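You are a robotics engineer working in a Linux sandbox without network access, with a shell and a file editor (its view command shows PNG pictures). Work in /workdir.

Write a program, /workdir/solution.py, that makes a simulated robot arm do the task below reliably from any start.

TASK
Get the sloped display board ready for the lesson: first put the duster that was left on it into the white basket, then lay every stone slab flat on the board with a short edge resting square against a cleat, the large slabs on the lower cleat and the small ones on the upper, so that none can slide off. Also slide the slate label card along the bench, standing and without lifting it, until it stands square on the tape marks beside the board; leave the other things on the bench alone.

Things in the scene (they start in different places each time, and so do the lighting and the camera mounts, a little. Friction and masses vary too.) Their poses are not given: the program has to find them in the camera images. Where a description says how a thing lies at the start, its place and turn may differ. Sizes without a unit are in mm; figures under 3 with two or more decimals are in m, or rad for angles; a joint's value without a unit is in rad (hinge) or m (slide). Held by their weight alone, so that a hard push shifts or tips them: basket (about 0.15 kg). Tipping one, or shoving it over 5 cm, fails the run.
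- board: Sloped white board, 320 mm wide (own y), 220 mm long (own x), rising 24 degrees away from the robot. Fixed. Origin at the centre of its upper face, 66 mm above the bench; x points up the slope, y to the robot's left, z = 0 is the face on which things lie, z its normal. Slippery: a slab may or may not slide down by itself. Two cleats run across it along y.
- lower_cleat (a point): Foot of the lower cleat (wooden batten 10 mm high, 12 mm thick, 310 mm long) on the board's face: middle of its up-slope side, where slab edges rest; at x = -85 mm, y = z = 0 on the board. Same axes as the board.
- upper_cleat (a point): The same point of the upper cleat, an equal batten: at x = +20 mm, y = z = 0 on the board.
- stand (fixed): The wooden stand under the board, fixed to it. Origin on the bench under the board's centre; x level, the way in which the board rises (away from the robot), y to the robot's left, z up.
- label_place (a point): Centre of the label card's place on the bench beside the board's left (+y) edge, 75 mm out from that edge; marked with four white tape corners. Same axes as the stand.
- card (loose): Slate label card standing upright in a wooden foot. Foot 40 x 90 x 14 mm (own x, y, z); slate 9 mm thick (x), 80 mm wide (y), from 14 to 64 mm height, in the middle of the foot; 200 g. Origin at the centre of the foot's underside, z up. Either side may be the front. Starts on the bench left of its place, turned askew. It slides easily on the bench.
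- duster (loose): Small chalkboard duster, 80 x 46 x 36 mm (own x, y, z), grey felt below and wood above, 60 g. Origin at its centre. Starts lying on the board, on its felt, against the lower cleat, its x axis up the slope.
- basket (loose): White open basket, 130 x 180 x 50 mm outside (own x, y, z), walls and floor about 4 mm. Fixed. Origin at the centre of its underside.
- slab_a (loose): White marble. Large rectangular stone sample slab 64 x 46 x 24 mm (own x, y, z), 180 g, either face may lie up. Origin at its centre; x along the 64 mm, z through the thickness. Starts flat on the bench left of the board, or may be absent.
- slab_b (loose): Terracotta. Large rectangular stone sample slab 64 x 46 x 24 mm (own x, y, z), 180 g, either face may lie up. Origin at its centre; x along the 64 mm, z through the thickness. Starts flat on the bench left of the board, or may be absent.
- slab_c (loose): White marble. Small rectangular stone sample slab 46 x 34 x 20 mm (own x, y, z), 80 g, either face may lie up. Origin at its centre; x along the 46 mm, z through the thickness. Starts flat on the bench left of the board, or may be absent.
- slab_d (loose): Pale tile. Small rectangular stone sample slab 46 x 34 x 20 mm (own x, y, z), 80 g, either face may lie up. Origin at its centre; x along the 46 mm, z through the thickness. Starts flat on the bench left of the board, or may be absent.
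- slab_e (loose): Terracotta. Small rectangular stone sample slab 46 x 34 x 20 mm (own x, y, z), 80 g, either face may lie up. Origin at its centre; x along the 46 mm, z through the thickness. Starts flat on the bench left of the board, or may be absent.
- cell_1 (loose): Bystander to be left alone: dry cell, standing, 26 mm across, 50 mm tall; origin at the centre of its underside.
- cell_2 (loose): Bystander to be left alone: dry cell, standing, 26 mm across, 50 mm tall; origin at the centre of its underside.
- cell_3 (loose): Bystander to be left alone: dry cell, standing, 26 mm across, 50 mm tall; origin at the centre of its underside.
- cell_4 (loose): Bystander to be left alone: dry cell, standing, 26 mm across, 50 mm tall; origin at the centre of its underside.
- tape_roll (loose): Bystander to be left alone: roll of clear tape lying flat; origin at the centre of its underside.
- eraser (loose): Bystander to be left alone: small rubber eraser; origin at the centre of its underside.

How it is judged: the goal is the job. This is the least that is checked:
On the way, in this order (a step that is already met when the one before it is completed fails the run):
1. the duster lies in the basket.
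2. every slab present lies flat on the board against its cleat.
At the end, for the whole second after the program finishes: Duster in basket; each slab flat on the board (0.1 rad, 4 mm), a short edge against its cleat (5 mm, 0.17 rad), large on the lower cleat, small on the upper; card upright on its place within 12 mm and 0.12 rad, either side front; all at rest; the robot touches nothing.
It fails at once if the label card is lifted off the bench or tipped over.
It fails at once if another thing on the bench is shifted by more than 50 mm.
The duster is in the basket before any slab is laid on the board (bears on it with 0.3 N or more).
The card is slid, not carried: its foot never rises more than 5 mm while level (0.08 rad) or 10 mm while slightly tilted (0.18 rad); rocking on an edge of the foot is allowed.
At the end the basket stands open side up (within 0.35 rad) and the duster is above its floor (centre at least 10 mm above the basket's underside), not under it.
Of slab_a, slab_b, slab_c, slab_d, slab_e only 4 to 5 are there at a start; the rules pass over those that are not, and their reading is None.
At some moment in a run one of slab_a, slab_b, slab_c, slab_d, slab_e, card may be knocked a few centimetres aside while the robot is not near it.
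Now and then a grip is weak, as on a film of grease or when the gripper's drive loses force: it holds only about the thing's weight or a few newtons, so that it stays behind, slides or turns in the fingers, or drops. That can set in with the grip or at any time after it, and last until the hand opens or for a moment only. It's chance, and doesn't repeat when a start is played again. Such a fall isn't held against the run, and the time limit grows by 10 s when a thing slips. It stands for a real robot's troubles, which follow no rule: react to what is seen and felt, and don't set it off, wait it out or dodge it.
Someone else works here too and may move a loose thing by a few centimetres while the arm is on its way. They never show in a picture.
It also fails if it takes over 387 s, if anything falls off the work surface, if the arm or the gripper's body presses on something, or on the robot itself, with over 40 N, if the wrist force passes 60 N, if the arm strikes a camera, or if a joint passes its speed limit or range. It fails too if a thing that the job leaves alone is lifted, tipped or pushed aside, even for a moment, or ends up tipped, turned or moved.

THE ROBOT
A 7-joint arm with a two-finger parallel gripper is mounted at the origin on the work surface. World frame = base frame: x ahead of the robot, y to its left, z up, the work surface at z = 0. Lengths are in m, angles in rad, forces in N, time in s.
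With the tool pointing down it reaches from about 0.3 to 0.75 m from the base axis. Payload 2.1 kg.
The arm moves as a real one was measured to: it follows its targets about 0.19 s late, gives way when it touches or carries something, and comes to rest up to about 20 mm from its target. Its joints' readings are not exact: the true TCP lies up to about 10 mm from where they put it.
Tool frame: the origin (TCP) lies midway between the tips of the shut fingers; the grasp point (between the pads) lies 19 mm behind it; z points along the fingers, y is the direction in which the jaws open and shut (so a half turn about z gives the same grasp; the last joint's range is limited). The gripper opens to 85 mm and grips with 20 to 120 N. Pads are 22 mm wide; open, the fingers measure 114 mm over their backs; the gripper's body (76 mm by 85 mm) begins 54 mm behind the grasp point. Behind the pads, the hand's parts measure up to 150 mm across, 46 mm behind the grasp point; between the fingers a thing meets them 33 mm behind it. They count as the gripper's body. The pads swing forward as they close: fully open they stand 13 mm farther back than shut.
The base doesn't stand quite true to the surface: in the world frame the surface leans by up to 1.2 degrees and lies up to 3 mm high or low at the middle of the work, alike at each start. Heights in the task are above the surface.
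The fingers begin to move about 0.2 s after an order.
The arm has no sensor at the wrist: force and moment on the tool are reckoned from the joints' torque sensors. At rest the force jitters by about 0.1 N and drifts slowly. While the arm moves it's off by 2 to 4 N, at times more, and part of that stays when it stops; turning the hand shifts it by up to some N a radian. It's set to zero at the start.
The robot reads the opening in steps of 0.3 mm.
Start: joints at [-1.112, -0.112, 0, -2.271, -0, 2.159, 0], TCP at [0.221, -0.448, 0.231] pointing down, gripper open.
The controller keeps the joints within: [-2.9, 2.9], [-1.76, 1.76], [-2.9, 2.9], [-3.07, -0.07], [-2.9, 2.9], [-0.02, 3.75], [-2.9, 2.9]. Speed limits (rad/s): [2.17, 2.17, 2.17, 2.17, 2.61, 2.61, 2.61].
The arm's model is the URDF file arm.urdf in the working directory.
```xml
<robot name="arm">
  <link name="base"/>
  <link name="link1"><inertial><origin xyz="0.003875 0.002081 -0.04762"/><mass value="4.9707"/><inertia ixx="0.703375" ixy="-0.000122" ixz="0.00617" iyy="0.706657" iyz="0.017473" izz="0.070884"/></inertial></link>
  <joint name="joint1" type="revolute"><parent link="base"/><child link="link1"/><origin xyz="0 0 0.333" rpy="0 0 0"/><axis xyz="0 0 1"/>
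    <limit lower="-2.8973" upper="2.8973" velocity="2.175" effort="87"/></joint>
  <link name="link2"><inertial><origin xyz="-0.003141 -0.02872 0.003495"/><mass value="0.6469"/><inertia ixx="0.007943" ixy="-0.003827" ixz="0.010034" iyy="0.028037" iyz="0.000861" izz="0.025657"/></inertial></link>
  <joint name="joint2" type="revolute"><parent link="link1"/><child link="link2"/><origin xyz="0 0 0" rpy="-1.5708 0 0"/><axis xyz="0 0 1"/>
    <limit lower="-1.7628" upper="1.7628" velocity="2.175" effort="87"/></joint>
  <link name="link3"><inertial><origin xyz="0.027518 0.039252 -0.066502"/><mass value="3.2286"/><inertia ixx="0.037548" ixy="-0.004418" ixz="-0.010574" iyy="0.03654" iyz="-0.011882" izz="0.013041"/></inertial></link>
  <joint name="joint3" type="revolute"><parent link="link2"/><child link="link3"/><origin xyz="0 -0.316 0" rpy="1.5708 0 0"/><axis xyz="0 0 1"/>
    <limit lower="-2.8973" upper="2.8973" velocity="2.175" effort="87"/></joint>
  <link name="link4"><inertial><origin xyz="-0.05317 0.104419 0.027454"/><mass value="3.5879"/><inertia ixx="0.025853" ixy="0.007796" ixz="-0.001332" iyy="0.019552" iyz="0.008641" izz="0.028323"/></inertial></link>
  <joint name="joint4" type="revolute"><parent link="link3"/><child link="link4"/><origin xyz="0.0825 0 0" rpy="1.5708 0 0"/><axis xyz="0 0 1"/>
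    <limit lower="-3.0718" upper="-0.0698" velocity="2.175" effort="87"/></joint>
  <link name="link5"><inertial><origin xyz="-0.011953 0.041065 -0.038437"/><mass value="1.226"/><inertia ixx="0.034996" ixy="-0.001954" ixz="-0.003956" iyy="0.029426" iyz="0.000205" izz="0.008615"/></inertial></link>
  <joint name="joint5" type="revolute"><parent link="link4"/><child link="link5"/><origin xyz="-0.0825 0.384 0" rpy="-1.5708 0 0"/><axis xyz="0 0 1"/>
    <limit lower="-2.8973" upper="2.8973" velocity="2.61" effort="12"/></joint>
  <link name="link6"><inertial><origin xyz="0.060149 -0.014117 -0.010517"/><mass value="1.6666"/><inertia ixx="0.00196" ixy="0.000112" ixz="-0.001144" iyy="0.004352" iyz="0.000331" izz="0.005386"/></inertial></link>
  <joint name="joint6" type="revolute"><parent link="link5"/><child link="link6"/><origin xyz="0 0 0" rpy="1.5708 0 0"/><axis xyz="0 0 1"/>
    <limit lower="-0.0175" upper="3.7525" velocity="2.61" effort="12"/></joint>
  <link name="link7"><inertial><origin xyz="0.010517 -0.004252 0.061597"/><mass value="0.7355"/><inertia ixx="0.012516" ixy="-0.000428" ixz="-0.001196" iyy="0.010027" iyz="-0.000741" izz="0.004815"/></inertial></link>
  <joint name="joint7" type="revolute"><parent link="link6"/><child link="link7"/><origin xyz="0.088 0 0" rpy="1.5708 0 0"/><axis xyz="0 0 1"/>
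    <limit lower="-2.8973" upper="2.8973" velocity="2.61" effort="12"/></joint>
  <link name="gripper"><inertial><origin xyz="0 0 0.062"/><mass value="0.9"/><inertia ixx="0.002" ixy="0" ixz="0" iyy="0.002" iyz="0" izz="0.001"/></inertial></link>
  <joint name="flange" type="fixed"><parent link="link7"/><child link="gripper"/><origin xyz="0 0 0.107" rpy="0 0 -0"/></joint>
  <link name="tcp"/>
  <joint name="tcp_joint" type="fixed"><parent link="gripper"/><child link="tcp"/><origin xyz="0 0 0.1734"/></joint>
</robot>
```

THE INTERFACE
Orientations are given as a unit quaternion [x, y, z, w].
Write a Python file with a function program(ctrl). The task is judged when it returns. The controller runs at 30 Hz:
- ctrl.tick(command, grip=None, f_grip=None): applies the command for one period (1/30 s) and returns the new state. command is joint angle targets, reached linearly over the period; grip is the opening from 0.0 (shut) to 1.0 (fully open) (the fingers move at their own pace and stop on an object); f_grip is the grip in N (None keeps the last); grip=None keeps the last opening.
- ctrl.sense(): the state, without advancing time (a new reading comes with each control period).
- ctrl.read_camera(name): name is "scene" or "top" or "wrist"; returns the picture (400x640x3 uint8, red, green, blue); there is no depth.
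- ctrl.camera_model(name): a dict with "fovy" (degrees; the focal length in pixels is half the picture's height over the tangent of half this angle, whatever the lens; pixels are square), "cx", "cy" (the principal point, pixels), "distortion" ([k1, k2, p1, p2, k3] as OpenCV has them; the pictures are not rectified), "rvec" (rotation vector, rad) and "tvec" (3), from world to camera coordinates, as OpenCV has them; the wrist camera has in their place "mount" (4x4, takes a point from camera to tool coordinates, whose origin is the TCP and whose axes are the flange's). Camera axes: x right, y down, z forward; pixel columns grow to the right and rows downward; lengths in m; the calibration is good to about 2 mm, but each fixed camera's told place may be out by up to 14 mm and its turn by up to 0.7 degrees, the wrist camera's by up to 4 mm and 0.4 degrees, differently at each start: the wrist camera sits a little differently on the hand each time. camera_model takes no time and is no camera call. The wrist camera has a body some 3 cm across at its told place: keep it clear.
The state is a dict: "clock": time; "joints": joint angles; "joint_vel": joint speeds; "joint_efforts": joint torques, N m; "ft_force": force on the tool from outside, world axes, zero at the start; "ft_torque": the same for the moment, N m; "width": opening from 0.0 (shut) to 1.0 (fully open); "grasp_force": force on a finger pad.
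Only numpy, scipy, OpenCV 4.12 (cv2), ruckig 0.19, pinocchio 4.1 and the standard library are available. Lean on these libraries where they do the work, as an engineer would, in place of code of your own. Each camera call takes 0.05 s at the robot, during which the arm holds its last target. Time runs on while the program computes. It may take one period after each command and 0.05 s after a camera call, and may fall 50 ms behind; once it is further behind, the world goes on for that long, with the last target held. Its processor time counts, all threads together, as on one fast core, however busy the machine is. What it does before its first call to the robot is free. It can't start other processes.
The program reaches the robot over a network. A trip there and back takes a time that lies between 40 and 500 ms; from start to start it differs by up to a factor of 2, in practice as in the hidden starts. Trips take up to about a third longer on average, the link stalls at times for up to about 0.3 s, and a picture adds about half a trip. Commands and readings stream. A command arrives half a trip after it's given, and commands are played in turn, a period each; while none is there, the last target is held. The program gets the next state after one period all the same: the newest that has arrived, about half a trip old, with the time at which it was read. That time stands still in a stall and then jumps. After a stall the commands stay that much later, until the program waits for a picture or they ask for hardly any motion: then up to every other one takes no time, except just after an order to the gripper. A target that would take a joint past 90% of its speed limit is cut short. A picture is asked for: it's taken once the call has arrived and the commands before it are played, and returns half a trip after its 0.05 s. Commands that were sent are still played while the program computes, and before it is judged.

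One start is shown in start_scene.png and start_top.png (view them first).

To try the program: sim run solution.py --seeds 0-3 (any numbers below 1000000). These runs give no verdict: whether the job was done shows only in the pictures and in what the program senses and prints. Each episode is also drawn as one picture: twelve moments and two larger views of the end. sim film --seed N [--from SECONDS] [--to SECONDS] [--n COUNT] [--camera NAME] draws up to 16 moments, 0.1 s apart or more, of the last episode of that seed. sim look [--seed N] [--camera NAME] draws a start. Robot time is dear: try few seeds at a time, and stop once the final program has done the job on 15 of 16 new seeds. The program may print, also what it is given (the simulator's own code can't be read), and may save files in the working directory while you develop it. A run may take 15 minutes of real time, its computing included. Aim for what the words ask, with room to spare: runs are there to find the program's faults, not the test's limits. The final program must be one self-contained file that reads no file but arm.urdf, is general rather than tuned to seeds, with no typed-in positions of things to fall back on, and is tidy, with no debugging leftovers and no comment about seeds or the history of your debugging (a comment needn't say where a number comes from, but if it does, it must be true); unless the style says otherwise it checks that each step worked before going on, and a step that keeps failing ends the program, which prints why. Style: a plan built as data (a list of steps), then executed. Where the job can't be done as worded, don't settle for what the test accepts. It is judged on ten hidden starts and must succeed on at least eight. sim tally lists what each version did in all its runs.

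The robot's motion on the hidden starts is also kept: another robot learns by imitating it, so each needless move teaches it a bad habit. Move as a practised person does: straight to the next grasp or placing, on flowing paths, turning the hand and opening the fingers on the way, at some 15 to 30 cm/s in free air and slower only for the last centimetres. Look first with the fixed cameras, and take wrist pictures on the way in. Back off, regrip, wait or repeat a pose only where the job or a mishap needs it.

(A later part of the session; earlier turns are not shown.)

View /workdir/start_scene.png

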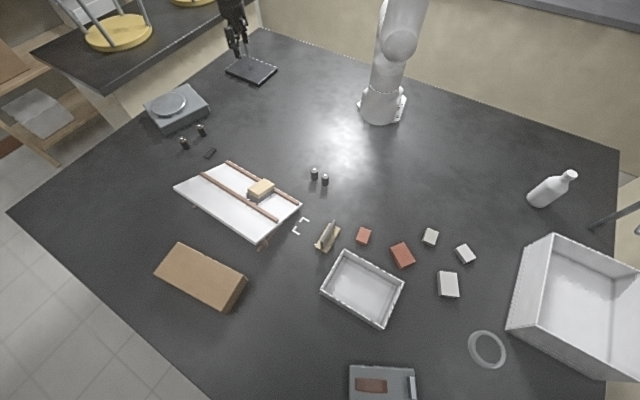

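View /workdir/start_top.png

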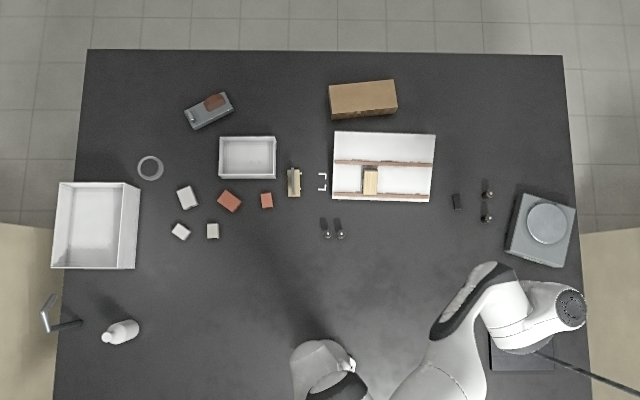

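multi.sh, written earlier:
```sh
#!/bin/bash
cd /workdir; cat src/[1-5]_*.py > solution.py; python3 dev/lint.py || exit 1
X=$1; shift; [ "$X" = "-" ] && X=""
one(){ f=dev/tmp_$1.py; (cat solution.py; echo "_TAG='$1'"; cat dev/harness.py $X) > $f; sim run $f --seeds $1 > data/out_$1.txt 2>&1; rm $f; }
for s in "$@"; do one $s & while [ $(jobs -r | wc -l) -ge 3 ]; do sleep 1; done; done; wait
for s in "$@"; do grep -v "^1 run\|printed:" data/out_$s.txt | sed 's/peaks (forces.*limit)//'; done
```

```bash
cd /workdir; cat src/5_steps.py; cat dev/multi.sh
```

```bash
cd /workdir; cat src/1_head.py src/4_scene.py
```

```bash
cd /workdir; cat src/2_vision.py; 
```

```bash
cd /workdir; cat src/3_arm.py; cat dev/drop.py; ls dev; sim tally | tail -40
```

```text
# ---------------------------------------------------------------- sliding paths

def bezier(start, bends, goal, shares):
    """Paths of (x, y, yaw) from start to goal; each row of `bends` shifts the two inner control points."""
    bends = np.reshape(bends, (-1, 1, 2, 3))
    u = np.asarray(shares)[None, :, None]
    return start + u * (goal - start) + 3 * u * (1 - u) * ((1 - u) * bends[:, :, 0] + u * bends[:, :, 1])


def footprint_room(size, poses, points):
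    """Least distance from the points to a rectangle at each of the poses (x, y, yaw)."""
    poses, points = poses.astype(np.float32), points.astype(np.float32)
    dx, dy = (points[:, k] - poses[..., k, None] for k in (0, 1))
    c, s = np.cos(poses[..., 2:]), np.sin(poses[..., 2:])
    return box_distance(c * dx + s * dy, c * dy - s * dx, *size[:2].astype(np.float32) / 2).min(-1, initial=1)


def path_length(paths):
    return np.linalg.norm(np.diff(paths, axis=-2) * [1, 1, 0.06], axis=-1)


def slide_path(size, start, goal, obstacles, yaw_limits):
    """A short smooth path of (x, y, yaw) for a footprint among obstacle points; either side may end in front."""
    obstacles = obstacles[np.linalg.norm(obstacles[:, :2] - (start + goal)[:2] / 2, axis=1)
                          < np.linalg.norm((goal - start)[:2]) / 2 + 0.12]
    turn, shares, wanted = wrap(goal[2] - start[2]), np.linspace(0, 1, 24), 0.014
    options = []
    for yaw in start[2] + np.array([turn, turn - np.sign(turn) * np.pi]):
        if not yaw_limits[0] < yaw < yaw_limits[1]:
            continue
        end = np.r_[goal[:2], yaw]
        least = min(wanted, *footprint_room(size, np.array([start, end]), obstacles)) - 0.002

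        def cost(bends, end=end):
            paths = bezier(start, bends.T, end, shares)
            lack = np.maximum(wanted - footprint_room(size, paths, obstacles), 0)
            return path_length(paths).sum(1) + 600 * (lack ** 2).sum(1)

        bends = np.zeros(6)
        if footprint_room(size, bezier(start, bends, end, shares), obstacles).min() < least:
            bends = differential_evolution(cost, [(-0.12, 0.12), (-0.12, 0.12), (-1.2, 1.2)] * 2, x0=bends,
                                           popsize=6, maxiter=30, tol=0.02, polish=False, seed=0,
                                           vectorized=True, updating="deferred").x
        path = bezier(start, bends, end, np.linspace(0, 1, 100))[0]
        room = footprint_room(size, path, obstacles).min()
        if room > min(least, 0.002):
            options.append((cost(bends[:, None])[0], path))
        if room > least - 0.002:
            break
    if not options:
        raise StepFailed("there is no free way along the bench")
    return min(options, key=lambda option: option[0])[1]


# ---------------------------------------------------------------- the steps

LEAN = np.radians(12)       # things are taken with the hand leaning by half the board's slope
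REACH = 0.745               # of the flange, from the base's axis
HOVER = 0.085
TIP_HEIGHT = {"large": 0.009, "small": 0.008, "duster": 0.015}
WEIGHT = {"large": 1.8, "small": 0.8, "duster": 0.6}
SLOTS = {"large": (-0.05, 0.05), "small": (-0.085, 0.0, 0.085)}
BASKET_SHIFT_LIMIT = 0.045
CARD_OFFSET_LIMIT = 0.0105

Grasp = namedtuple("Grasp", "hand width opening room")


def within_reach(hand):
    return np.linalg.norm(apply(hand, [0, 0, 0.28])[:2]) < REACH


class Job:
    """The steps of the job. Each one checks its own result and raises StepFailed if it did not work."""

    def __init__(self, ctrl, model):
        self.arm = Arm(ctrl, model)
        self.scene = Scene(ctrl, self.arm)
        self.carried, self.held = None, None        # the thing being carried, and its pose in the hand
        self.last_opening = MAX_OPENING
        self.basket_shifted = 0.0
        self.card_placed = False

    # -- moving and gripping

    def travel(self, goal, opening=None):
        """Rise as far as the things on the way demand, and cross to the goal."""
        here, rims = self.arm.aim, self.scene.rims(self.carried)
        distances = np.linalg.norm(rims[:, None, :2] - np.linspace(here[:2, 3], goal[:2, 3], 30), axis=2)
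        hang = 0.0 if self.carried is None else 0.005 + TIP_HEIGHT[self.carried.kind]
        height = rims[distances.min(1) < 0.07, 2].max(initial=0.045) + hang + 0.025
        far = gap(here, goal) > 0.08
        rise = (max(height, min(goal[2, 3], here[2, 3] + 0.06)) if far else min(height, goal[2, 3])) - here[2, 3]
        legs, blend = [], 0.0
        if rise > 0.005:
            close_by = rims[distances[:, 0] < 0.065, 2].max(initial=0.0) + hang - here[2, 3]
            legs.append(Leg(raised(here, rise)))
            blend = rise - min(max(close_by - 0.025, 0.006), rise)
        if far and goal[2, 3] < height:
            legs += [Leg(raised(goal, height - goal[2, 3]), FAST, blend), Leg(goal, APPROACH, 0.07)]
        else:
            legs.append(Leg(goal, FAST, blend))
        self.arm.move(*legs, regrip=opening)

    def best_grasp(self, hands, width, *ignored):
        """Of the (hand pose, penalty) pairs, and the openings, the one that leaves the fingers most room."""
        rims = self.scene.rims(*ignored)
        rims = rims[np.linalg.norm(rims[:, :2] - hands[0][0][:2, 3], axis=1) < 0.25]
        options = []
        for (hand, penalty), margin in product(hands, (0.012, 0.009, 0.006)):
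            opening = min(width + 2 * margin, MAX_OPENING)
            room = min(finger_room(hand, opening, rims), margin)
            options.append((room - penalty, Grasp(hand, width, opening, room)))
        return max(options, key=lambda option: option[0])[1]

    def grasp_for(self, thing, *ignored):
        """A grasp across the short side of a slab or the duster, as near to its middle as there is room."""
        pose, width = turned_towards(thing.pose, yaw_of(self.scene.board.pose)), thing.size[1]
        lean = next((lean for lean in LEAN * np.array([1, 0.67, 0.33]) if within_reach(pose @ frame(pitch=lean))), 0)
        hands = [(pose @ frame(along, 0, TIP_HEIGHT[thing.kind] - tip_setback(width), pitch=lean), 0.7 * abs(along))
                 for along in (0, -0.005, 0.005, -0.009, 0.009)]
        return self.best_grasp(hands, width, thing, *ignored)

    def approach(self, choose_grasp, look, height=HOVER):
        """Come to a stop above a grasp and measure it; follow the thing if it has been moved far."""
        grasp = choose_grasp()
        for _ in range(3):
            self.travel(raised(grasp.hand, height), grasp.opening)
            look(self.scene.picture("wrist"))
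            expected, grasp = grasp, choose_grasp()
            if gap(expected.hand, grasp.hand) < 0.035 and np.cos(yaw_of(expected.hand) - yaw_of(grasp.hand)) > 0.9:
                break
        return grasp

    def take(self, grasp):
        """Go down on a grasp and grip."""
        arm = self.arm
        arm.grip, self.last_opening = grasp.opening / MAX_OPENING, grasp.opening
        above = min(arm.aim[2, 3] - grasp.hand[2, 3], 0.06 if gap(arm.aim, grasp.hand) > 0.015 else 0.04)
        arm.move(Leg(raised(grasp.hand, above), APPROACH), Leg(grasp.hand, 0.1, 0.025))
        arm.close(grasp.width)

    def pick_up(self, thing, grasp):
        self.take(grasp)
        self.arm.weight = WEIGHT[thing.kind]
        self.carried, self.held = thing, centred(inv(self.arm.hand) @ thing.pose)
        self.scene.recalibrate()

    def let_go(self, rest=None):
        self.arm.release(self.last_opening, rest)
        self.carried = None

    # -- the duster

    def stow_duster(self, duster):
        arm, scene = self.arm, self.scene

        def look(view):
            scene.update_board(view)
            if not scene.board_measured:
                raise StepFailed("the wrist camera does not see the board")
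            scene.find_duster(view)
            scene.update_cells(view)

        def over_floor():
            floor = turned_towards(scene.basket_floor, yaw_of(scene.board.pose))
            hands = [floor @ frame(z=0.003 + 0.04 * np.sin(tilt), pitch=-tilt) @ inv(self.held)
                     for tilt in np.linspace(0, 0.3, 7)]
            return next(filter(within_reach, hands), hands[-1])

        if self.carried is not duster:
            if scene.in_basket(duster):
                return
            self.pick_up(duster, self.approach(lambda: self.grasp_for(duster), look, 0.11))
        self.travel(raised(over_floor(), HOVER))
        view = scene.picture("wrist", hide_pads=False)
        self.held = scene.measure_held(view, duster, self.held)
        view = view.without([corners(*box) for box in duster.shape.at(arm.hand @ self.held)])
        scene.refind(view, scene.basket, 0.06)
        scene.sightings.append(view.sighting(scene.basket))
        hand = over_floor()
        arm.move(Leg(raised(hand, 0.055), APPROACH), Leg(raised(hand, 0.015), APPROACH, 0.02), Leg(hand, 0.06, 0.015))
        duster.pose = hand @ self.held
        self.let_go()
        if not scene.duster_shows_in_basket(scene.picture("wrist")):
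            raise NotSeen("the duster is not in the basket")

    # -- the slabs

    def slab_order(self):
        """The slabs still to be laid: each time the nearest one that the fingers can get at."""
        left, order = [slab for slab in self.scene.slabs if not self.scene.is_seated(slab)], []
        while left:
            order.append(max(left, key=lambda slab: min(self.grasp_for(slab, *order).room, 0.0119)
                             - 0.001 * gap(slab.pose, self.scene.basket.pose)))
            left.remove(order[-1])
        return order

    def free_slot(self, slab):
        """Where along its cleat the slab goes: the farthest regular slot that is free, or else the widest gap."""
        scene, x = self.scene, CLEAT_X[slab.kind] + slab.size[0] / 2
        rest = [other for other in scene.slabs if other is not slab and scene.on_board(other)]

        def room(y):
            outline = apply(scene.face @ frame(x, y), rectangle(slab.size)[0])
            return min([0.03] + [other.distance(outline).min() for other in rest])

        return max((*SLOTS[slab.kind], *span(0.125, 0.005)), key=room)

    def lay_slab(self, slab):
        arm, scene = self.arm, self.scene

        def look(view):
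            if scene.on_board(slab):
                scene.update_board(view)
            scene.find_slab(view, slab, 0.07)
            if not scene.on_board(slab) and not scene.in_basket(slab):
                scene.sightings.append(view.sighting(slab))
                scene.update_neighbours(view, slab.pose, 0.11)

        def at(up_slope, above):
            return scene.face @ frame(CLEAT_X[slab.kind] + slab.size[0] / 2 + up_slope, y, above) @ inv(self.held)

        if self.carried is not slab:
            grasp = self.approach(lambda: self.grasp_for(slab), look)
            if scene.is_seated(slab):
                return
            if grasp.room < 0.001:
                self.move_into_the_open(slab)
                grasp = self.approach(lambda: self.grasp_for(slab), look)
            self.pick_up(slab, grasp)
        y = self.free_slot(slab)
        self.travel(at(0.013, 0.055))
        view = scene.picture("wrist", hide_pads=False)
        self.held = scene.measure_held(view, slab, self.held)
        scene.update_board(view, slab.shape.at(arm.hand @ self.held))
        self.check_board(view, slab)
        y = self.free_slot(slab)
        down_slope, inward = -scene.face[:3, 0], -scene.face[:3, 2]
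        arm.move(Leg(at(0.012, 0.008 if gap(arm.aim, at(0.013, 0.055)) < 0.02 else 0.035), APPROACH),
                 Leg(at(0.01, -0.002), GENTLE, 0.004, 2.5 * inward),
                 Leg(at(-0.006, -0.002), GENTLE, 0.005, 3.5 * inward + 4 * down_slope))
        self.last_opening = slab.size[1] + 0.02
        self.let_go(at(-0.002, -0.001))
        view = scene.picture("wrist")
        slab.pose = arm.hand @ self.held
        a = np.round((inv(at(0, 0)@self.held) @ slab.pose)[:3, 3] * 1e3, 1)  #DBG
        ok = scene.confirm(view, slab)
        (print if not ok or not scene.is_seated(slab) else str.format)('  seat', slab.kind, slab.colour, a, ok, np.round((inv(at(0, 0)@self.held) @ slab.pose)[:3, 3] * 1e3, 1), round(yaw_of(inv(scene.face)@slab.pose),3))  #DBG
        if not (ok and scene.is_seated(slab)):
            raise StepFailed("the slab does not show against its cleat")

    def check_board(self, view, carried):
        """Note where the slabs that were laid before are now, as far as the picture shows them."""
        scene = self.scene
        for slab in scene.slabs:
            if slab is not carried and scene.on_board(slab) and view.share_in_sight(slab.shape, slab.pose) > 0.9 \
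                    and not scene.confirm(view, slab):
                scene.find_on_white(view, slab, scene.face, scene.board.size, 0.06)

    def move_into_the_open(self, slab):
        """Take a hemmed-in slab by its ends and set it down where the fingers can get at its sides."""
        arm, scene, length = self.arm, self.scene, slab.size[0]
        across = turned_towards(slab.pose @ frame(yaw=np.pi / 2), yaw_of(arm.aim))
        grasp = self.best_grasp([(across @ frame(z=TIP_HEIGHT[slab.kind] - tip_setback(length)), 0)], length, slab)
        if grasp.room <= self.grasp_for(slab).room:
            return
        places = scene.around(slab.pose, 0.25, 0.01)
        places = scene.clear_of(places[np.abs(np.linalg.norm(places, axis=1) - 0.52) < 0.13], scene.others(slab), 0.03)
        room = np.linalg.norm(places[:, None] - apply(inv(scene.bench), scene.rims(slab))[:, :2], axis=2).min(1)
        spot = places[(np.minimum(room, 0.075) - 0.1 * np.linalg.norm(places - scene.level(slab.pose)[:2], axis=1)).argmax()]
        self.travel(raised(grasp.hand, HOVER), grasp.opening)
        self.take(grasp)
        self.carried, self.held = slab, inv(arm.hand) @ slab.pose
        goal = scene.bench @ upright(*spot, scene.level(slab.pose)[2])
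        try:
            self.travel(raised(goal @ inv(self.held), 0.03))
            arm.move(Leg(goal @ inv(self.held), 0.06))
        finally:
            self.carried = None
        slab.pose = goal
        self.let_go()

    def tip_over(self, slab, standing):
        """Lay down a slab that stands on an edge: tilt it past its balance, towards free bench, and let go."""
        arm, scene = self.arm, self.scene
        thickness, width, height = standing.size
        rims = scene.rims(slab)

        def fallen(pose):
            return pose @ frame(thickness / 2 + height / 2, yaw=np.pi / 2 if width > height else 0)

        pose = max((standing.pose, standing.pose @ frame(yaw=np.pi)), key=lambda pose: np.cos(yaw_of(pose)) * 1e-3
                   + min(Thing(slab.kind, slab.colour, fallen(pose)).distance(rims).min(), 0.03))
        hand = turned_towards(pose @ frame(z=height - 0.018 - tip_setback(width), pitch=-0.35), yaw_of(arm.aim))
        grasp = self.best_grasp([(hand, 0)], width, slab)
        self.travel(raised(hand, 0.06), grasp.opening)
        self.take(grasp)
        edge = pose @ frame(thickness / 2)
        arm.move(*[Leg(raised(edge @ frame(pitch=angle) @ inv(edge) @ hand, 0.003), 0.1, 0.03) for angle in (0.4, 0.8)])
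        slab.pose = fallen(pose)
        self.let_go()

    # -- sliding along the bench

    def slide(self, path, held, speed, press):
        """Slide what is gripped along a path of (x, y, yaw), pressing it lightly on the bench."""
        arm = self.arm
        along = np.r_[0, np.cumsum(path_length(path))]
        rows = np.array([np.interp(progress(along[-1], speed) * along[-1], along, column) for column in path.T]).T
        hands = [self.scene.bench @ upright(*row) @ inv(held) for row in rows]
        drag = 1.5 * np.tanh(np.gradient(rows[:, :2], DT, axis=0) / 0.02)
        pushes = np.c_[drag, np.full(len(rows), -press)]
        # Start from the arm's present aim and push, and fade into the path.
        fade = np.clip(1 - np.arange(len(rows)) / min(12, len(rows) - 1), 0, 1)
        lead = pin.log6(inv(hands[0]) @ arm.aim).vector
        arm.follow([hand @ pin.exp6(lead * weight).homogeneous for hand, weight in zip(hands, fade)],
                   pushes + np.outer(fade ** 2, arm.push - pushes[0]))

    def obstacles(self, centre, radius, *ignored):
        points = apply(inv(self.scene.bench), self.scene.rims(*ignored))
        return points[np.linalg.norm(points[:, :2] - centre[:2], axis=1) < radius]

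    def pinch_for(self, thing, spots, thickness, heights):
        """The best grasp on an upright sheet; the spots are (pose at its foot with x along it, penalty)."""
        hands = []
        for (spot, penalty), half_turn, height in product(spots, (0, np.pi), heights):
            hand = thing.pose @ spot @ frame(z=height, yaw=half_turn)
            turn = wrap(yaw_of(hand) - np.arctan2(hand[1, 3], hand[0, 3]), 2 * np.pi)
            if abs(turn) < 2.4 and within_reach(hand):
                hands.append((hand, penalty + 0.4 * height + 0.001 * abs(wrap(yaw_of(hand) - 0.6, 2 * np.pi))))
        if not hands:
            raise StepFailed(f"the {thing.kind} is out of reach")
        return self.best_grasp(hands, thickness, thing)

    def basket_shift(self):
        """The shortest shift that takes the basket off the tape marks, or None if it is not on them."""
        scene, basket = self.scene, self.scene.basket
        field = apply(inv(scene.bench) @ scene.place, grid(span(0.02, 0.005), span(0.045, 0.005), [0]))
        start = scene.level(basket.pose)
        if footprint_room(basket.size, start, field) > 0.001:
            return None
        obstacles = self.obstacles(start, 0.17, basket, scene.duster)
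        moves = flat(grid(span(0.046, 0.002), span(0.046, 0.002)))
        moves = moves[np.linalg.norm(moves, axis=1) <= max(BASKET_SHIFT_LIMIT - self.basket_shifted, 0)]
        room = min(0.005, footprint_room(basket.size, start, obstacles) - 0.001)
        moves = moves[footprint_room(basket.size, start + moves, obstacles) > room]
        freed = footprint_room(basket.size, start + moves, field)
        if freed.max() < 0.001 - CARD_OFFSET_LIMIT:
            raise Impossible("the basket covers the tape marks, and it may not be moved far enough to free them")
        shift = moves[(np.linalg.norm(moves, axis=1) + 5 * np.maximum(0.008 - freed, 0)).argmin()]
        return shift if np.linalg.norm(shift) > 0.003 else None

    def clear_marks(self, basket):
        """If the basket stands on the tape marks, slide it off them by its wall."""
        arm, scene = self.arm, self.scene
        if self.basket_shift() is None:
            return
        x, y = basket.size[:2] / 2 - 0.002
        walls = [frame(side * x, along, yaw=np.pi / 2) for side in (-1, 1) for along in (-0.05, 0.05)]
        walls += [frame(0, side * y) for side in (-1, 1)]
        walls = [(wall, 0.02 * gap(basket.pose @ wall, scene.place)) for wall in walls]

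        def look(view):
            scene.update_board(view)
            scene.refind(view, basket, 0.05)

        grasp = self.approach(lambda: self.pinch_for(basket, walls, 0.004, (0.032,)), look)
        shift = self.basket_shift()
        if shift is None:
            return
        self.take(grasp)
        held, start = inv(arm.hand) @ scene.on_bench(basket.pose), scene.level(basket.pose)
        self.basket_shifted += np.linalg.norm(shift)
        self.slide(np.linspace(start, start + shift, 20), held, 0.06, 2.0)
        moved = scene.on_bench(arm.aim @ held) @ inv(basket.pose)
        basket.pose, scene.duster.pose = moved @ basket.pose, moved @ scene.duster.pose
        self.let_go()
        print(f"The basket stood on the tape marks; slid it {np.linalg.norm(shift) * 1e3:.0f} mm aside.")

    def card_goal(self):
        """The pose (x, y, yaw) nearest to the card's place in which it touches nothing."""
        scene, card = self.scene, self.scene.card
        place = scene.level(scene.place)
        moves = grid(span(0.011, 0.001), span(0.011, 0.001), span(0.06, 0.03))
        moves = moves[np.linalg.norm(moves[:, :2], axis=1) < CARD_OFFSET_LIMIT]
        room = footprint_room(card.size, place + moves, self.obstacles(place, 0.075, card))
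        if room.max() < 0.001 or scene.basket.distance(scene.place[:3, 3]) < 0:
            raise Impossible("something that has to stay where it is stands on the tape marks")
        cost = np.linalg.norm(moves * [1, 1, 0.1], axis=1) + 3 * np.maximum(0.004 - room, 0) + (room < 0.001)
        return place + moves[cost.argmin()]

    def card_on_goal(self):
        error = self.scene.level(self.scene.card.pose) - self.card_goal()
        return np.linalg.norm(error[:2]) < 0.006 and abs(wrap(error[2])) < 0.06

    def slide_card(self, card):
        arm, scene = self.arm, self.scene
        spots = [(frame(y=along, yaw=np.pi / 2), 0.4 * abs(along)) for along in (0, -0.015, 0.015)]

        def look(view):
            scene.refind(view, card, 0.07)
            scene.update_neighbours(view, scene.place, 0.2)

        def route():
            start = scene.level(arm.hand @ held)
            return slide_path(card.size, start, self.card_goal(), self.obstacles(start, 0.6, card),
                              start[2] + arm.q[6] + np.array([-2.6, 2.6]))

        self.card_goal()
        grasp = self.approach(lambda: self.pinch_for(card, spots, SIZE["slate"][0], (0.034, 0.042, 0.05)), look, 0.075)
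        self.card_goal()
        self.take(grasp)
        held = inv(arm.hand) @ scene.on_bench(card.pose)
        held = frame(held[0, 3], 0, held[2, 3], np.sign(yaw_of(held)) * np.pi / 2)
        try:
            path, lag = route(), np.zeros(3)
            left = np.cumsum(path_length(path)[::-1])[::-1]
            if left[0] > 0.05:
                self.slide(path[:np.argmax(left < 0.025)], held, SLIDING, 4.0)
                view = scene.picture("wrist")
                pose, share = view.fit(card.shape, arm.hand @ held, LYING_HEIGHT_FREE, 0.012, 0.03)
                if share < 0.4:
                    raise StepFailed("the card has slipped in the fingers")
                card.pose, held = pose, inv(arm.hand) @ scene.on_bench(pose)
                scene.update_marks(view)
                scene.update_cells(view)
                path = route()
                lag = 0.7 * np.r_[(arm.aim - arm.hand)[:2, 3], 0]
            self.slide(path + lag, held, 0.06, 4.0)
        finally:
            card.pose = scene.on_bench(arm.hand @ held)
            self.let_go()

    # -- checking, and mishaps

    def inspect(self, board):
        """Withdraw to where the wrist camera sees the board and the card's place, and note how things lie."""
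        scene = self.scene
        self.travel(board.pose @ frame(0.02, 0.08, 0.23), MAX_OPENING)
        view = scene.picture("wrist")
        scene.update_board(view)
        missing = []
        for slab in scene.slabs:
            try:
                scene.find_slab(view, slab, 0.08)
            except NotSeen:
                missing.append(slab)
        try:
            scene.refind(view, scene.card, 0.08, LYING_HEIGHT_NEAR)
            scene.update_marks(view)
        except NotSeen:
            missing.append(scene.card)
        print('  slabs', *['%s%s(%.1f %.0f %.2f)' % ('?' * (slab in missing), '!' * (not scene.is_seated(slab)), (inv(scene.face)@slab.pose)[0,3]*1e3-CLEAT_X[slab.kind]*1e3-slab.size[0]*500, (inv(scene.face)@slab.pose)[1,3]*1e3, wrap(yaw_of(inv(scene.face)@slab.pose))) for slab in scene.slabs])  #DBG
        print('  card', np.round((inv(scene.place) @ scene.card.pose)[:3, 3] * 1e3, 1), wrap(yaw_of(inv(scene.place) @ scene.card.pose)))  #DBG
        for thing in missing:
            self.search_for(thing)
        self.card_placed = self.card_on_goal()

    def search_for(self, thing):
        """Look for a lost thing: from high above where it was, then with the top camera and the arm aside."""
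        scene, yaw = self.scene, yaw_of(self.scene.board.pose)
        spot = thing.pose[:2, 3] + [0.03, 0]
        lookout = frame(*spot * np.clip(np.linalg.norm(spot), 0.38, 0.7) / np.linalg.norm(spot), 0.21, yaw)
        aside = frame(0.33, -0.4, 0.3, -0.6)
        for camera, hand, radius in (("wrist", lookout, 0.2), ("top", aside, 0.35)):
            self.travel(hand, MAX_OPENING)
            view = scene.picture(camera)
            with suppress(NotSeen):
                if thing is scene.duster:
                    return scene.find_duster(view)
                if thing in scene.slabs:
                    return scene.find_slab(view, thing, radius)
                return scene.refind(view, thing, radius)
            standing = scene.find_standing(view, thing, radius) if thing in scene.slabs else None
            if standing is not None:
                return self.tip_over(thing, standing)
        raise NotSeen(f"the {thing.kind} cannot be found")

    def recover(self, thing, failure):
        """Get ready to try a step again."""
        if isinstance(failure, Dropped) and thing in (self.scene.duster, *self.scene.slabs):
            self.let_go()
            if gap(failure.hand, thing.pose) > 0.03:
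                thing.pose = frame(*failure.hand[:2, 3])
                self.search_for(thing)
        elif self.carried is None:
            if self.arm.grip == 0:
                self.let_go()
            if isinstance(failure, NotSeen):
                self.search_for(thing)


# ---------------------------------------------------------------- the plan

Step = namedtuple("Step", "title action thing")
TRIES, ROUNDS = 5, 4


def make_plan(job):
    """The steps that are still to be done, ending with a check of the whole; empty if all is done."""
    scene, plan = job.scene, []
    if not scene.in_basket(scene.duster):
        plan.append(Step("put the duster into the basket", job.stow_duster, scene.duster))
    plan += [Step(f"lay a {slab.kind} {slab.colour} slab", job.lay_slab, slab) for slab in job.slab_order()]
    if not job.card_placed:
        plan += [Step("see that the tape marks are free", job.clear_marks, scene.basket),
                 Step("slide the card onto the marks", job.slide_card, scene.card)]
    return plan + [Step("check the board and the card", job.inspect, scene.board)] if plan else []


def execute(job, step):
    failure = None
    for _ in range(TRIES):
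        try:
            if failure is not None:
                job.recover(step.thing, failure)
            job.scene.recalibrate()
            return step.action(step.thing)
        except StepFailed as error:
            print(f"Trying to {step.title}: {error}.")
            failure = error
    raise Impossible(f"could not {step.title} in {TRIES} tries")


def program(ctrl):
    job = Job(ctrl, pin.buildModelFromUrdf("arm.urdf"))
    try:
        execute(job, Step("find the things", lambda _: job.scene.survey(), None))
        for _ in range(ROUNDS):
            plan = make_plan(job)
            if not plan:
                break
            for step in plan:
                execute(job, step)
        print("Stopped: things keep ending up out of place." if make_plan(job) else "The board is ready.")
    except Impossible as reason:
        print(f"Stopped: {reason}.")
        if job.carried is None:
            job.arm.move(Leg(raised(job.arm.aim, max(0.2 - job.arm.aim[2, 3], 0))))
#!/bin/bash
cd /workdir; cat src/[1-5]_*.py > solution.py; python3 dev/lint.py || exit 1
X=$1; shift; [ "$X" = "-" ] && X=""
one(){ f=dev/tmp_$1.py; (cat solution.py; echo "_TAG='$1'"; cat dev/harness.py $X) > $f; sim run $f --seeds $1 > data/out_$1.txt 2>&1; rm $f; }
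for s in "$@"; do one $s & while [ $(jobs -r | wc -l) -ge 3 ]; do sleep 1; done; done; wait
for s in "$@"; do grep -v "^1 run\|printed:" data/out_$s.txt | sed 's/peaks (forces.*limit)//'; done
```

```text
"""Get the sloped display board ready: duster into the basket, slabs against the cleats,
label card slid onto its tape marks.

The top camera finds the things, the wrist camera measures each one on the way in, and
the job is a list of steps (see make_plan) that is executed and then checked.
Poses are 4x4 matrices in the world frame.
"""
from collections import namedtuple
from contextlib import suppress
from copy import copy
from dataclasses import dataclass
from itertools import product

import cv2
import numpy as np
import pinocchio as pin
import ruckig
from scipy.interpolate import CubicSpline
from scipy.ndimage import gaussian_filter1d
from scipy.optimize import differential_evolution
from scipy.spatial.transform import Rotation

cv2.setNumThreads(1)

DT = 1 / 30
MAX_OPENING = 0.085
SLOPE = np.radians(24)
CLEAT_X = {"large": -0.085, "small": 0.020}
SIZE = {
    "large": np.array([0.064, 0.046, 0.024]),
    "small": np.array([0.046, 0.034, 0.020]),
    "duster": np.array([0.076, 0.043, 0.036]),      # its wooden back; the felt is a little larger
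    "basket": np.array([0.130, 0.180, 0.050]),
    "card": np.array([0.040, 0.090, 0.014]),
    "slate": np.array([0.009, 0.080, 0.050]),
    "board": np.array([0.220, 0.320, 0.010]),
    "cleat": np.array([0.012, 0.310, 0.010]),
}
for _kind in ("large", "small"):                    # a slab that has fallen may stand on an edge
    SIZE[_kind + " on its side"], SIZE[_kind + " on its end"] = SIZE[_kind][[2, 0, 1]], SIZE[_kind][[2, 1, 0]]
CELL_RADIUS, CELL_HEIGHT = 0.013, 0.050
ROLL_RADIUS, ROLL_HEIGHT = 0.040, 0.020


class StepFailed(Exception):
    """A step did not work; it may be tried again."""


class NotSeen(StepFailed):
    """A thing is not where it was looked for."""


class Dropped(StepFailed):
    """The load was lost with the hand at the given pose."""

    def __init__(self, hand):
        super().__init__("it slipped out of the fingers")
        self.hand = hand


class Impossible(Exception):
    """A step cannot be done within the rules of the job."""


# ---------------------------------------------------------------- geometry

def frame(x=0.0, y=0.0, z=0.0, yaw=0.0, pitch=0.0, roll=0.0):
    T = np.eye(4)
    T[:3, :3] = pin.rpy.rpyToMatrix(float(roll), float(pitch), float(yaw))
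    T[:3, 3] = x, y, z
    return T


def apply(T, points):
    return np.asarray(points) @ T[:3, :3].T + T[:3, 3]


def inv(T):
    return np.linalg.inv(T)


def yaw_of(T):
    return np.arctan2(T[1, 0], T[0, 0])


def pitch_of(T):
    return pin.rpy.matrixToRpy(T[:3, :3])[1]


def planar(T):
    return np.r_[T[:2, 3], yaw_of(T)]


def upright(x, y, yaw):
    return frame(x, y, yaw=yaw)


def wrap(angle, period=np.pi):
    return (angle + period / 2) % period - period / 2


def raised(pose, height):
    return frame(z=height) @ pose


def turned_towards(pose, yaw):
    """The pose, or the same after a half turn, whichever is nearer to the yaw."""
    return pose if np.cos(yaw_of(pose) - yaw) >= 0 else pose @ frame(yaw=np.pi)


def gap(A, B):
    """Level distance between two poses."""
    return np.linalg.norm(A[:2, 3] - B[:2, 3])


def span(half, step):
    n = int(round(half / step))
    return np.arange(-n, n + 1) * step


def grid(*axes):
    return np.stack(np.meshgrid(*axes, indexing="ij"), -1).reshape(-1, len(axes))


def rectangle(size, z=0.0, grow=0.0, step=0.005):
    """Points along the sides of a rectangle, and their outward normals."""
    points, normals = [], []
    for axis, sign in product((0, 1), (-1, 1)):
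        length = size[1 - axis] + 2 * grow
        along = np.linspace(-length / 2, length / 2, max(3, int(length / step) + 1))
        side = np.full((len(along), 3), float(z))
        side[:, axis], side[:, 1 - axis] = sign * (size[axis] / 2 + grow), along
        points.append(side)
        normals.append(np.tile(sign * np.eye(3)[axis], (len(along), 1)))
    return np.vstack(points), np.vstack(normals)


def circle(radius, z=0.0, count=16):
    a = np.linspace(0, 2 * np.pi, count, endpoint=False)
    return np.c_[radius * np.cos(a), radius * np.sin(a), np.full(count, z)]


def corners(T, size):
    return apply(T, grid(*np.outer(size / 2, (-1, 1))))


def flat(places):
    return np.c_[places, np.zeros(len(places))]


def box_distance(x, y, half_x, half_y):
    """Signed distance of points to a rectangle about the origin."""
    dx, dy = np.abs(x) - half_x, np.abs(y) - half_y
    return np.hypot(np.maximum(dx, 0), np.maximum(dy, 0)) + np.minimum(np.maximum(dx, dy), 0)


FACE = frame(z=0.066, pitch=-SLOPE)                 # the board's face, in the stand's frame
FLIP = frame(roll=np.pi)                            # tool frame <-> hand frame (z up, away from the fingers)


# ---------------------------------------------------------------- calibration

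class Calibration:
    """Kalman filter over the errors of the joint readings, of both cameras' poses and of the bench's plane,
    together with the places (x, y, yaw) of the things that both cameras get to see."""

    JOINTS, MOUNT, TOP, BENCH = slice(0, 7), slice(7, 13), slice(13, 19), slice(19, 22)
    UNKNOWN_PLACE = np.diag([0.05, 0.05, 0.5]) ** 2

    def __init__(self, arm, told_mount, told_top):
        self.arm, self.told_mount, self.told_top = arm, told_mount, told_top
        self.x, self.index = np.zeros(22), {}
        self.covariance = np.diag(np.repeat([0.007, 0.015, 0.002, 0.004, 0.007, 0.006, 0.002, 0.011],
                                            [4, 3, 3, 3, 3, 3, 1, 2]) ** 2)

    def mount(self, x):
        return self.told_mount @ pin.exp6(x[self.MOUNT]).homogeneous

    def camera(self, x, joints):
        if joints is None:
            return self.told_top @ pin.exp6(x[self.TOP]).homogeneous
        return self.arm.hand_at(joints, x[self.JOINTS]) @ self.mount(x)

    def bench(self, x):
        height, pitch, roll = x[self.BENCH]
        return frame(0.5, 0, height, 0, pitch, roll) @ frame(-0.5)

    def pose(self, x, thing):
        return self.bench(x) @ upright(*x[self.index[thing]])

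    def update(self, residual, gate):
        """Take in a measurement, given as a function with unit noise, unless it is too unlikely."""
        r = residual(self.x)
        H = np.array([(residual(self.x + 1e-5 * step) - r) / 1e-5 for step in np.eye(len(self.x))]).T
        precision = inv(H @ self.covariance @ H.T + np.eye(len(r)))
        if r @ precision @ r > gate:
            return False
        gain = self.covariance @ H.T @ precision
        self.x = self.x - gain @ r
        self.covariance = self.covariance - gain @ H @ self.covariance
        return True

    def forget_place(self, sighting):
        if sighting.thing not in self.index:
            self.index[sighting.thing] = slice(len(self.x), len(self.x) + 3)
            self.x, self.covariance = np.pad(self.x, (0, 3)), np.pad(self.covariance, (0, 3))
        i = self.index[sighting.thing]
        self.x[i] = planar(inv(self.bench(self.x)) @ self.camera(self.x, sighting.joints) @ sighting.pose)
        self.covariance[i], self.covariance[:, i] = 0, 0
        self.covariance[i, i] = self.UNKNOWN_PLACE

    def add(self, sighting):
        """Take in a sighting of a thing on the bench; a loose one may have been moved since the last."""
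        def residual(x):
            error = inv(self.camera(x, sighting.joints) @ sighting.pose) @ self.pose(x, sighting.thing)
            return sighting.weights @ pin.log6(turned_towards(error, 0)).vector

        fixed = sighting.thing.kind == "board"
        if sighting.thing in self.index and (self.update(residual, 60 if fixed else 16) or fixed):
            return
        self.forget_place(sighting)
        self.update(residual, 16)

    def add_gripped(self, point):
        """Take in a point, in the wrist camera's frame, that lies midway between the fingers."""
        self.update(lambda x: apply(self.mount(x), point)[1:2] / 0.0007, 12)


# ---------------------------------------------------------------- what is where

class Scene:
    """The things' poses, kept up to date from the pictures."""

    def __init__(self, ctrl, arm):
        self.ctrl, self.arm = ctrl, arm
        top, wrist = ctrl.camera_model("top"), ctrl.camera_model("wrist")
        self.lenses = {"top": make_lens(top), "wrist": make_lens(wrist)}
        told_top = inv(pin.SE3(pin.exp3(np.ravel(top["rvec"])), np.ravel(top["tvec"])).homogeneous)
        self.calibration = Calibration(arm, FLIP @ np.asarray(wrist["mount"]), told_top)
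        self.sightings, self.gripped = [], []       # not yet taken into the calibration
        self.bench = np.eye(4)
        self.board, self.basket = Thing("board", "pale", np.eye(4)), Thing("basket", "pale", np.eye(4))
        self.duster, self.card = Thing("duster", "wood", np.eye(4)), Thing("card", "wood", np.eye(4))
        self.marks = None                           # in the stand's frame
        self.slabs, self.cells, self.rolls = [], [], []
        self.board_measured = False

    @property
    def face(self):
        return self.board.pose @ FACE

    @property
    def basket_floor(self):
        return raised(self.basket.pose, 0.004)

    @property
    def place(self):
        if self.marks is None:
            raise Impossible("the tape marks are hidden")
        return self.board.pose @ self.marks

    def picture(self, name, hide_pads=True):
        arm, image = self.arm, self.ctrl.read_camera(name)
        arm.state = self.ctrl.sense()
        joints = np.array(arm.state["joints"]) if name == "wrist" else None
        view = View(image, self.lenses[name], self.calibration.camera(self.calibration.x, joints), joints)
        return view.without(arm.gripper_hulls(hide_pads) if name == "wrist" else arm.body_hulls())

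    def bench_only(self, view):
        return view.without([corners(T, size + 0.004) for T, size in self.board.boxes[:1] + self.basket.boxes])

    def recalibrate(self):
        """Take in the sightings so far, and carry the change over to all poses."""
        if not self.sightings and not self.gripped:
            return
        filter_ = self.calibration
        old_top, old_bench, old_board = filter_.camera(filter_.x, None), self.bench, self.board.pose
        while self.sightings:
            filter_.add(self.sightings.pop(0))
        while self.gripped:
            filter_.add_gripped(self.gripped.pop(0))
        self.arm.offsets, self.bench = filter_.x[filter_.JOINTS], filter_.bench(filter_.x)
        top = inv(self.bench) @ filter_.camera(filter_.x, None)

        def carried_over(pose):
            foot = old_bench @ upright(*planar(inv(old_bench) @ pose))
            moved = top @ inv(old_top) @ foot
            ray = moved[:3, 3] - top[:3, 3]
            x, y, _ = moved[:3, 3] - ray * moved[2, 3] / ray[2]
            return self.bench @ upright(x, y, yaw_of(moved)) @ inv(foot) @ pose

        board = filter_.pose(filter_.x, self.board)
        for thing in self.others(self.board):
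            thing.pose = board @ inv(old_board) @ thing.pose if self.on_board(thing) else carried_over(thing.pose)
        self.cells, self.rolls = ([carried_over(pose) for pose in poses] for poses in (self.cells, self.rolls))
        self.board.pose = board

    # -- places and relations

    def level(self, pose):
        """x, y and yaw of a pose on the bench's plane."""
        return planar(inv(self.bench) @ pose)

    def on_bench(self, pose):
        return self.bench @ upright(*self.level(pose))

    def around(self, pose, radius, step):
        """Places on the bench's plane near a pose."""
        offsets = grid(span(radius, step), span(radius, step))
        return self.level(pose)[:2] + offsets[np.linalg.norm(offsets, axis=1) < radius]

    def clear_of(self, places, things, margin):
        points = apply(self.bench, flat(places))
        return places[np.min([thing.distance(points) for thing in things], 0) > margin]

    def on_board(self, thing):
        return self.board.distance(thing.pose[:3, 3]) < 0 and (inv(self.face) @ thing.pose)[2, 3] > -0.012

    def in_basket(self, thing):
        return self.basket.distance(thing.pose[:3, 3]) < -0.005

    def is_seated(self, slab):
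        local = inv(self.face) @ slab.pose
        return (abs(local[0, 3] - slab.size[0] / 2 - CLEAT_X[slab.kind]) < 0.0035 and abs(local[1, 3]) < 0.14
                and abs(wrap(yaw_of(local))) < 0.09 and abs(local[2, 3]) < 0.004 and local[2, 2] > np.cos(0.09))

    def others(self, *things):
        return [t for t in (self.board, self.basket, self.duster, self.card, *self.slabs) if t not in things]

    def boxes_but(self, *things):
        """The solid boxes that may hide a part of the given things."""
        return [box for thing in self.others(self.basket, *things) for box in thing.boxes]

    def rims(self, *ignored):
        """Points along the upper outlines of everything but the ignored things."""
        points = [apply(cell, circle(CELL_RADIUS, CELL_HEIGHT, 20)) for cell in self.cells]
        points += [apply(roll, circle(ROLL_RADIUS, ROLL_HEIGHT, 60)) for roll in self.rolls]
        for thing in self.others(*ignored):
            points += [apply(T, rectangle(size, size[2] / 2)[0]) for T, size in thing.boxes]
        return np.vstack(points)

    # -- finding things

    def survey(self):
        """Find everything in one picture from above."""
        def within_reach(step):
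            places = grid(np.arange(0.15, 0.8, step), np.arange(-0.7, 0.7, step))
            return places[np.abs(np.linalg.norm(places, axis=1) - 0.54) < 0.26]

        view, board = self.picture("top"), self.board
        places = within_reach(0.008)
        upper_part = view.spread("pale", self.bench, places, apply(FACE, [[0.06, 0, 0]]))[:, 0]
        self.locate(view, board, self.bench, places[upper_part > np.nanmedian(upper_part) + 0.3], span(0.35, 0.07))
        places = standing_out(view, "pale", self.bench, self.clear_of(places, [board], 0.04), 0.03, 0.04, 0.14)
        self.locate(view, self.basket, self.bench, places, span(1.5, 0.1))
        self.duster.pose = self.face
        self.find_duster(view)

        bench_view = self.bench_only(view)
        beside_board = grid(span(0.1, 0.001), [SIZE["board"][1] / 2 + 0.075])
        pose, score = bench_view.best(SHAPES["marks", "pale"], board.pose, beside_board, [0.0])
        self.marks = inv(board.pose) @ pose if score > 0.05 else None
        places = within_reach(0.004)
        places = places[apply(inv(board.pose), flat(places))[:, 1] > 0]
        self.slabs = find_slabs(bench_view, self.bench, places, LYING)
        self.locate(bench_view, self.card, self.bench, wooden(bench_view, self.bench, places), HALF_TURN)
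        self.rolls = find_roll(bench_view, self.bench, within_reach(0.005))
        self.update_cells(view)
        self.sightings += [view.sighting(thing) for thing in self.others(self.duster)]

    def locate(self, view, thing, base, places, yaws, freedom=LYING):
        """Search for a thing at the places on the plane `base` and fit its pose."""
        pose, score = view.best(thing.shape, base, places, yaws)
        pose, share = view.fit(thing.shape, pose, freedom, 0.007, 0.08, self.boxes_but(thing, self.board))
        if score < 0.45 or score + share < 1.05:
            raise NotSeen(f"the {thing.kind} is not in sight")
        thing.pose = pose

    def update_board(self, view, hidden_by=()):
        """Refit the board in a wrist picture, and move what lies on it along."""
        board, pose = self.board, self.board.pose
        lying = [thing for thing in self.others(board) if self.on_board(thing)]
        view = view.without([corners(T, size + 0.002) for T, size in hidden_by])
        hiding = [box for thing in lying for box in thing.boxes]
        share = 0.0
        if self.board_measured:
            pose, share = view.fit(board.shape, pose, STEADY, 0.003, 0.0, hiding)
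        if share < 0.8:
            guess = board.pose
            searches = [(board.shape, 0.04, 0.005, span(0.04, 0.04)), (BOARD_CLOSE_UP, 0.01, 0.002, span(0.03, 0.015))]
            for shape, radius, step, yaws in searches[self.board_measured:]:
                places = grid(span(radius, step), span(radius, step))
                guess, _ = max((view.best(shape, raised(guess, z), places, yaws) for z in span(3 * step, 1.5 * step)),
                               key=lambda result: result[1])
            pose, share = view.fit(board.shape, guess, NEARLY_LEVEL, 0.002, 0.015, hiding)
        if share < (0.85 if self.board_measured and gap(pose, board.pose) > 0.005 else 0.7):
            return
        for thing in lying:
            thing.pose = pose @ inv(board.pose) @ thing.pose
        board.pose, self.board_measured = pose, True
        self.sightings.append(view.sighting(board))

    def refind(self, view, thing, radius, freedom=LYING_HEIGHT_FREE):
        """Find the basket or the card again, near where it was."""
        if thing is self.card:
            view = self.bench_only(view)
            places, yaws = wooden(view, self.bench, self.around(thing.pose, radius, 0.004)), HALF_TURN
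        else:
            places, yaws = self.around(thing.pose, radius, 0.006), span(0.3, 0.1)
        self.locate(view, thing, self.bench, places, self.level(thing.pose)[2] + yaws, freedom)

    def update_neighbours(self, view, pose, radius):
        """Refresh whatever is near a pose, apart from the slabs, if it is well in sight."""
        for thing in (self.basket, self.card):
            if 0 < thing.distance(pose[:3, 3]) < radius and view.share_in_sight(thing.shape, thing.pose) > 0.65:
                with suppress(NotSeen):
                    self.refind(view, thing, 0.05)
        for i, roll in enumerate(self.rolls):
            if gap(roll, pose) < radius:
                self.rolls[i] = (find_roll(view, self.bench, self.around(roll, 0.03, 0.002)) + [roll])[0]
        self.update_cells(view)

    def update_cells(self, view):
        """Look for dry cells where they would be in the way: around the board's lower left corner."""
        places = self.around(self.board.pose @ frame(-0.1, 0.2), 0.25, 0.0015)
        seen = find_cells(self.bench_only(view), self.bench, places, 0.0008 if view.joints is None else 0.002)
        seen = [cell for cell in seen if all(t.distance(cell[:3, 3]) > 0.004 for t in self.others(self.duster))]
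        self.cells = seen + [cell for cell in self.cells if all(gap(cell, new) > 0.022 for new in seen)]

    def update_slabs_near(self, view, thing, radius):
        """Refresh the slabs on the bench around a thing; returns those that were seen."""
        places = self.around(thing.pose, radius, 0.004)
        found = find_slabs(self.bench_only(view), self.bench, places, LYING_HEIGHT_FREE)
        pairs = [(gap(slab.pose, new.pose), i, j)
                 for (i, slab), (j, new) in product(enumerate(self.slabs), enumerate(found))
                 if (slab.kind, slab.colour) == (new.kind, new.colour) and (slab is thing or not self.on_board(slab))]
        seen, used = [], set()
        for _, i, j in sorted(pairs):
            if self.slabs[i] not in seen and j not in used:
                self.slabs[i].pose = found[j].pose
                seen.append(self.slabs[i])
                used.add(j)
        return seen

    def confirm(self, view, slab):
        """Whether a slab shows lying on the board near its known pose, which is then refined."""
        x, y, yaw = planar(inv(self.face) @ slab.pose)
        guess = self.face @ upright(max(x, CLEAT_X[slab.kind] + slab.size[0] / 2), y, yaw)
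        pose, share = view.fit(slab.shape, guess, LYING_HEIGHT_NEAR, 0.004, 0.08, self.boxes_but(slab))
        if share < 0.55 or not looks_like_stone(view, Thing(slab.kind, slab.colour, pose)):
            return False
        slab.pose = pose
        return True

    def find_on_white(self, view, slab, base, size, radius):
        """Search for a slab on the board or in the basket, where it may also lean on something.
        Its known pose is kept to unless another one is clearly better."""
        known = planar(inv(base) @ slab.pose)
        places = grid(span(size[0] / 2 - 0.01, 0.002), span(size[1] / 2 - 0.01, 0.002))
        places = places[np.linalg.norm(places - known[:2], axis=1) < radius]
        points = apply(base, flat(places))
        keep = np.isfinite(view.values("light", points))
        for other in self.others(slab, self.board, self.basket):
            keep &= other.distance(points) > 0.012
        if not keep.any():
            return False
        places, hiding, fits = places[keep], self.boxes_but(slab), []
        props = apply(inv(base), self.rims(slab))
        props = apply(base, props[props[:, 2] > 0.005] * [1, 1, 0])

        def consider(guess, bonus):
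            pose, share = view.fit(slab.shape, base @ upright(*guess), LYING_HEIGHT_NEAR, 0.003, 0.06, hiding)
            if Thing(slab.kind, slab.colour, pose).distance(props).min() < -0.003:
                pose, share = view.fit(slab.shape, raised(pose, 0.005), FREE, 0.004, 0.06, hiding)
                lowest = apply(inv(base), corners(*slab.shape.at(pose)[0]))[:, 2].min()
                bonus -= 0.05 + (lowest < -0.004)
            if looks_like_stone(view, Thing(slab.kind, slab.colour, pose)):
                fits.append((share + bonus, pose))

        if abs((inv(base) @ slab.pose)[2, 3]) < 0.01:
            consider(known, 0.12)
        if not fits or fits[0][0] < 1.0:
            scores, yaws = view.search_edges(slab.size, base, places, np.radians(np.arange(-90, 90, 7.5)))
            for i in strongest(places, scores, 0.15, 0.008)[:4]:
                consider([*places[i], yaws[i]], 0.0)
        quality, pose = max(fits, key=lambda fit: fit[0], default=(0, None))
        if quality > 0.68:
            slab.pose = pose
        return quality > 0.68

    def find_slab(self, view, slab, radius):
        """Search for a slab within a radius of where it is thought to be, on whatever lies there."""
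        searches = [lambda: slab in self.update_slabs_near(view, slab, radius + 0.05),
                    lambda: self.find_on_white(view, slab, self.face, self.board.size, radius),
                    lambda: self.find_on_white(view, slab, self.basket_floor, self.basket.size, radius)]
        first = 1 if self.on_board(slab) else 2 if self.in_basket(slab) else 0
        if not any(search() for search in searches[first:] + searches[:first]):
            raise NotSeen("the slab is not in sight")

    def find_standing(self, view, slab, radius):
        """The slab as it stands on an edge on the bench, or None."""
        places = self.clear_of(self.around(slab.pose, radius, 0.003), self.others(slab), 0.004)
        found = [new for stance in (" on its side", " on its end")
                 for new in find_slabs(self.bench_only(view), self.bench, places, LYING_HEIGHT_FREE, [slab.kind + stance])
                 if new.colour == slab.colour]
        return max(found, key=lambda new: view.fit(new.shape, new.pose, LYING_HEIGHT_FREE)[1], default=None)

    def find_duster(self, view):
        """Search for the duster on the board, in the basket and on the bench."""
        duster, found = self.duster, []
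        on_bench = self.clear_of(self.around(duster.pose, 0.25, 0.005), self.others(duster), 0.015)
        for base, places in ((self.face, grid(span(0.1, 0.005), span(0.15, 0.005))),
                             (self.basket_floor, grid(span(0.045, 0.005), span(0.07, 0.005))),
                             (self.bench, on_bench[np.linalg.norm(on_bench, axis=1) < 0.76])):
            core = circle(0.014, duster.size[2], 6)
            places = places[(view.spread("warm", base, places, core).min(1) > 0.13)
                            & (view.spread("reddish", base, places, core).mean(1) < 0.2)]
            pose, score = view.best(duster.shape, base, places, HALF_TURN)
            found.append((score + view.fit(duster.shape, pose, LYING, 0.007)[1] if score else 0, base, places))
        _, base, places = max(found, key=lambda item: item[0])
        self.locate(view, duster, base, places, HALF_TURN)

    def duster_shows_in_basket(self, view):
        """Whether the picture shows enough of the duster's wood inside the basket's walls."""
        step = 0.004
        inside = apply(self.basket.pose, grid(span(0.06, step), span(0.085, step), [0.038]))
        return np.sum(view.values("warm", inside) > 0.13) * step ** 2 > 0.25 * np.prod(self.duster.size[:2])

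    def measure_held(self, view, thing, held):
        """The thing's pose in the hand as the picture shows it; a weak grip lets it slide or turn."""
        hand, pivot = self.arm.hand, frame(z=0.008)
        pose, share = view.fit(thing.shape, hand @ held, FIRMLY_HELD, 0.003, 0.0)
        if share > 0.8:
            self.gripped.append(apply(inv(view.camera_pose) @ pose, [0, 0, thing.size[2]]))
        if share > 0.6:
            return centred(inv(hand) @ pose)
        guesses = [hand @ pivot @ frame(pitch=pitch) @ inv(pivot) @ raised(held, -sunk)
                   for pitch, sunk in product(span(0.45, 0.15), (0, 0.005))]
        pose, better = max((view.fit(thing.shape, guess, LOOSELY_HELD, 0.008, 0.0) for guess in guesses),
                           key=lambda fit: fit[1])
        return centred(inv(hand) @ pose) if better > 0.88 else held

    def update_marks(self, view):
        """Refine the card's place from the tape marks, if enough of them show."""
        shape = SHAPES["marks", "pale"]
        view = self.bench_only(view).without([corners(T, size + 0.003) for T, size in self.card.boxes])
        if view.share_in_sight(shape, self.place) > 0.4:
            pose, _ = view.best(shape, self.place, grid(span(0.01, 0.002), span(0.01, 0.002)), [0.0])
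            pose, share = view.fit(shape, pose, STEADY, 0.003, 0.02)
            if share > 0.6:
                self.marks = inv(self.board.pose) @ pose


def centred(held):
    """A pose in the hand as the jaws leave it: midway between them and square to them."""
    held = turned_towards(held, 0)
    return frame(held[0, 3], 0, held[2, 3], pitch=pitch_of(held))


def finger_room(hand, opening, points):
    """Least level distance between the points and the open gripper; negative where they collide."""
    x, y, z = apply(inv(hand), points).T
    z = z - tip_setback(opening)
    inner = np.where(z < 0.045, opening / 2, 0)
    outer = opening / 2 + np.interp(z, (0, 0.035, 0.065), (0.011, 0.015, 0.036))
    half_x = np.interp(z, (0.035, 0.045, 0.07), (0.011, 0.02, 0.04))
    level = box_distance(x, np.abs(y) - (inner + outer) / 2, half_x, (outer - inner) / 2)
    return np.maximum(level, -z - 0.003).min(initial=1.0)
```

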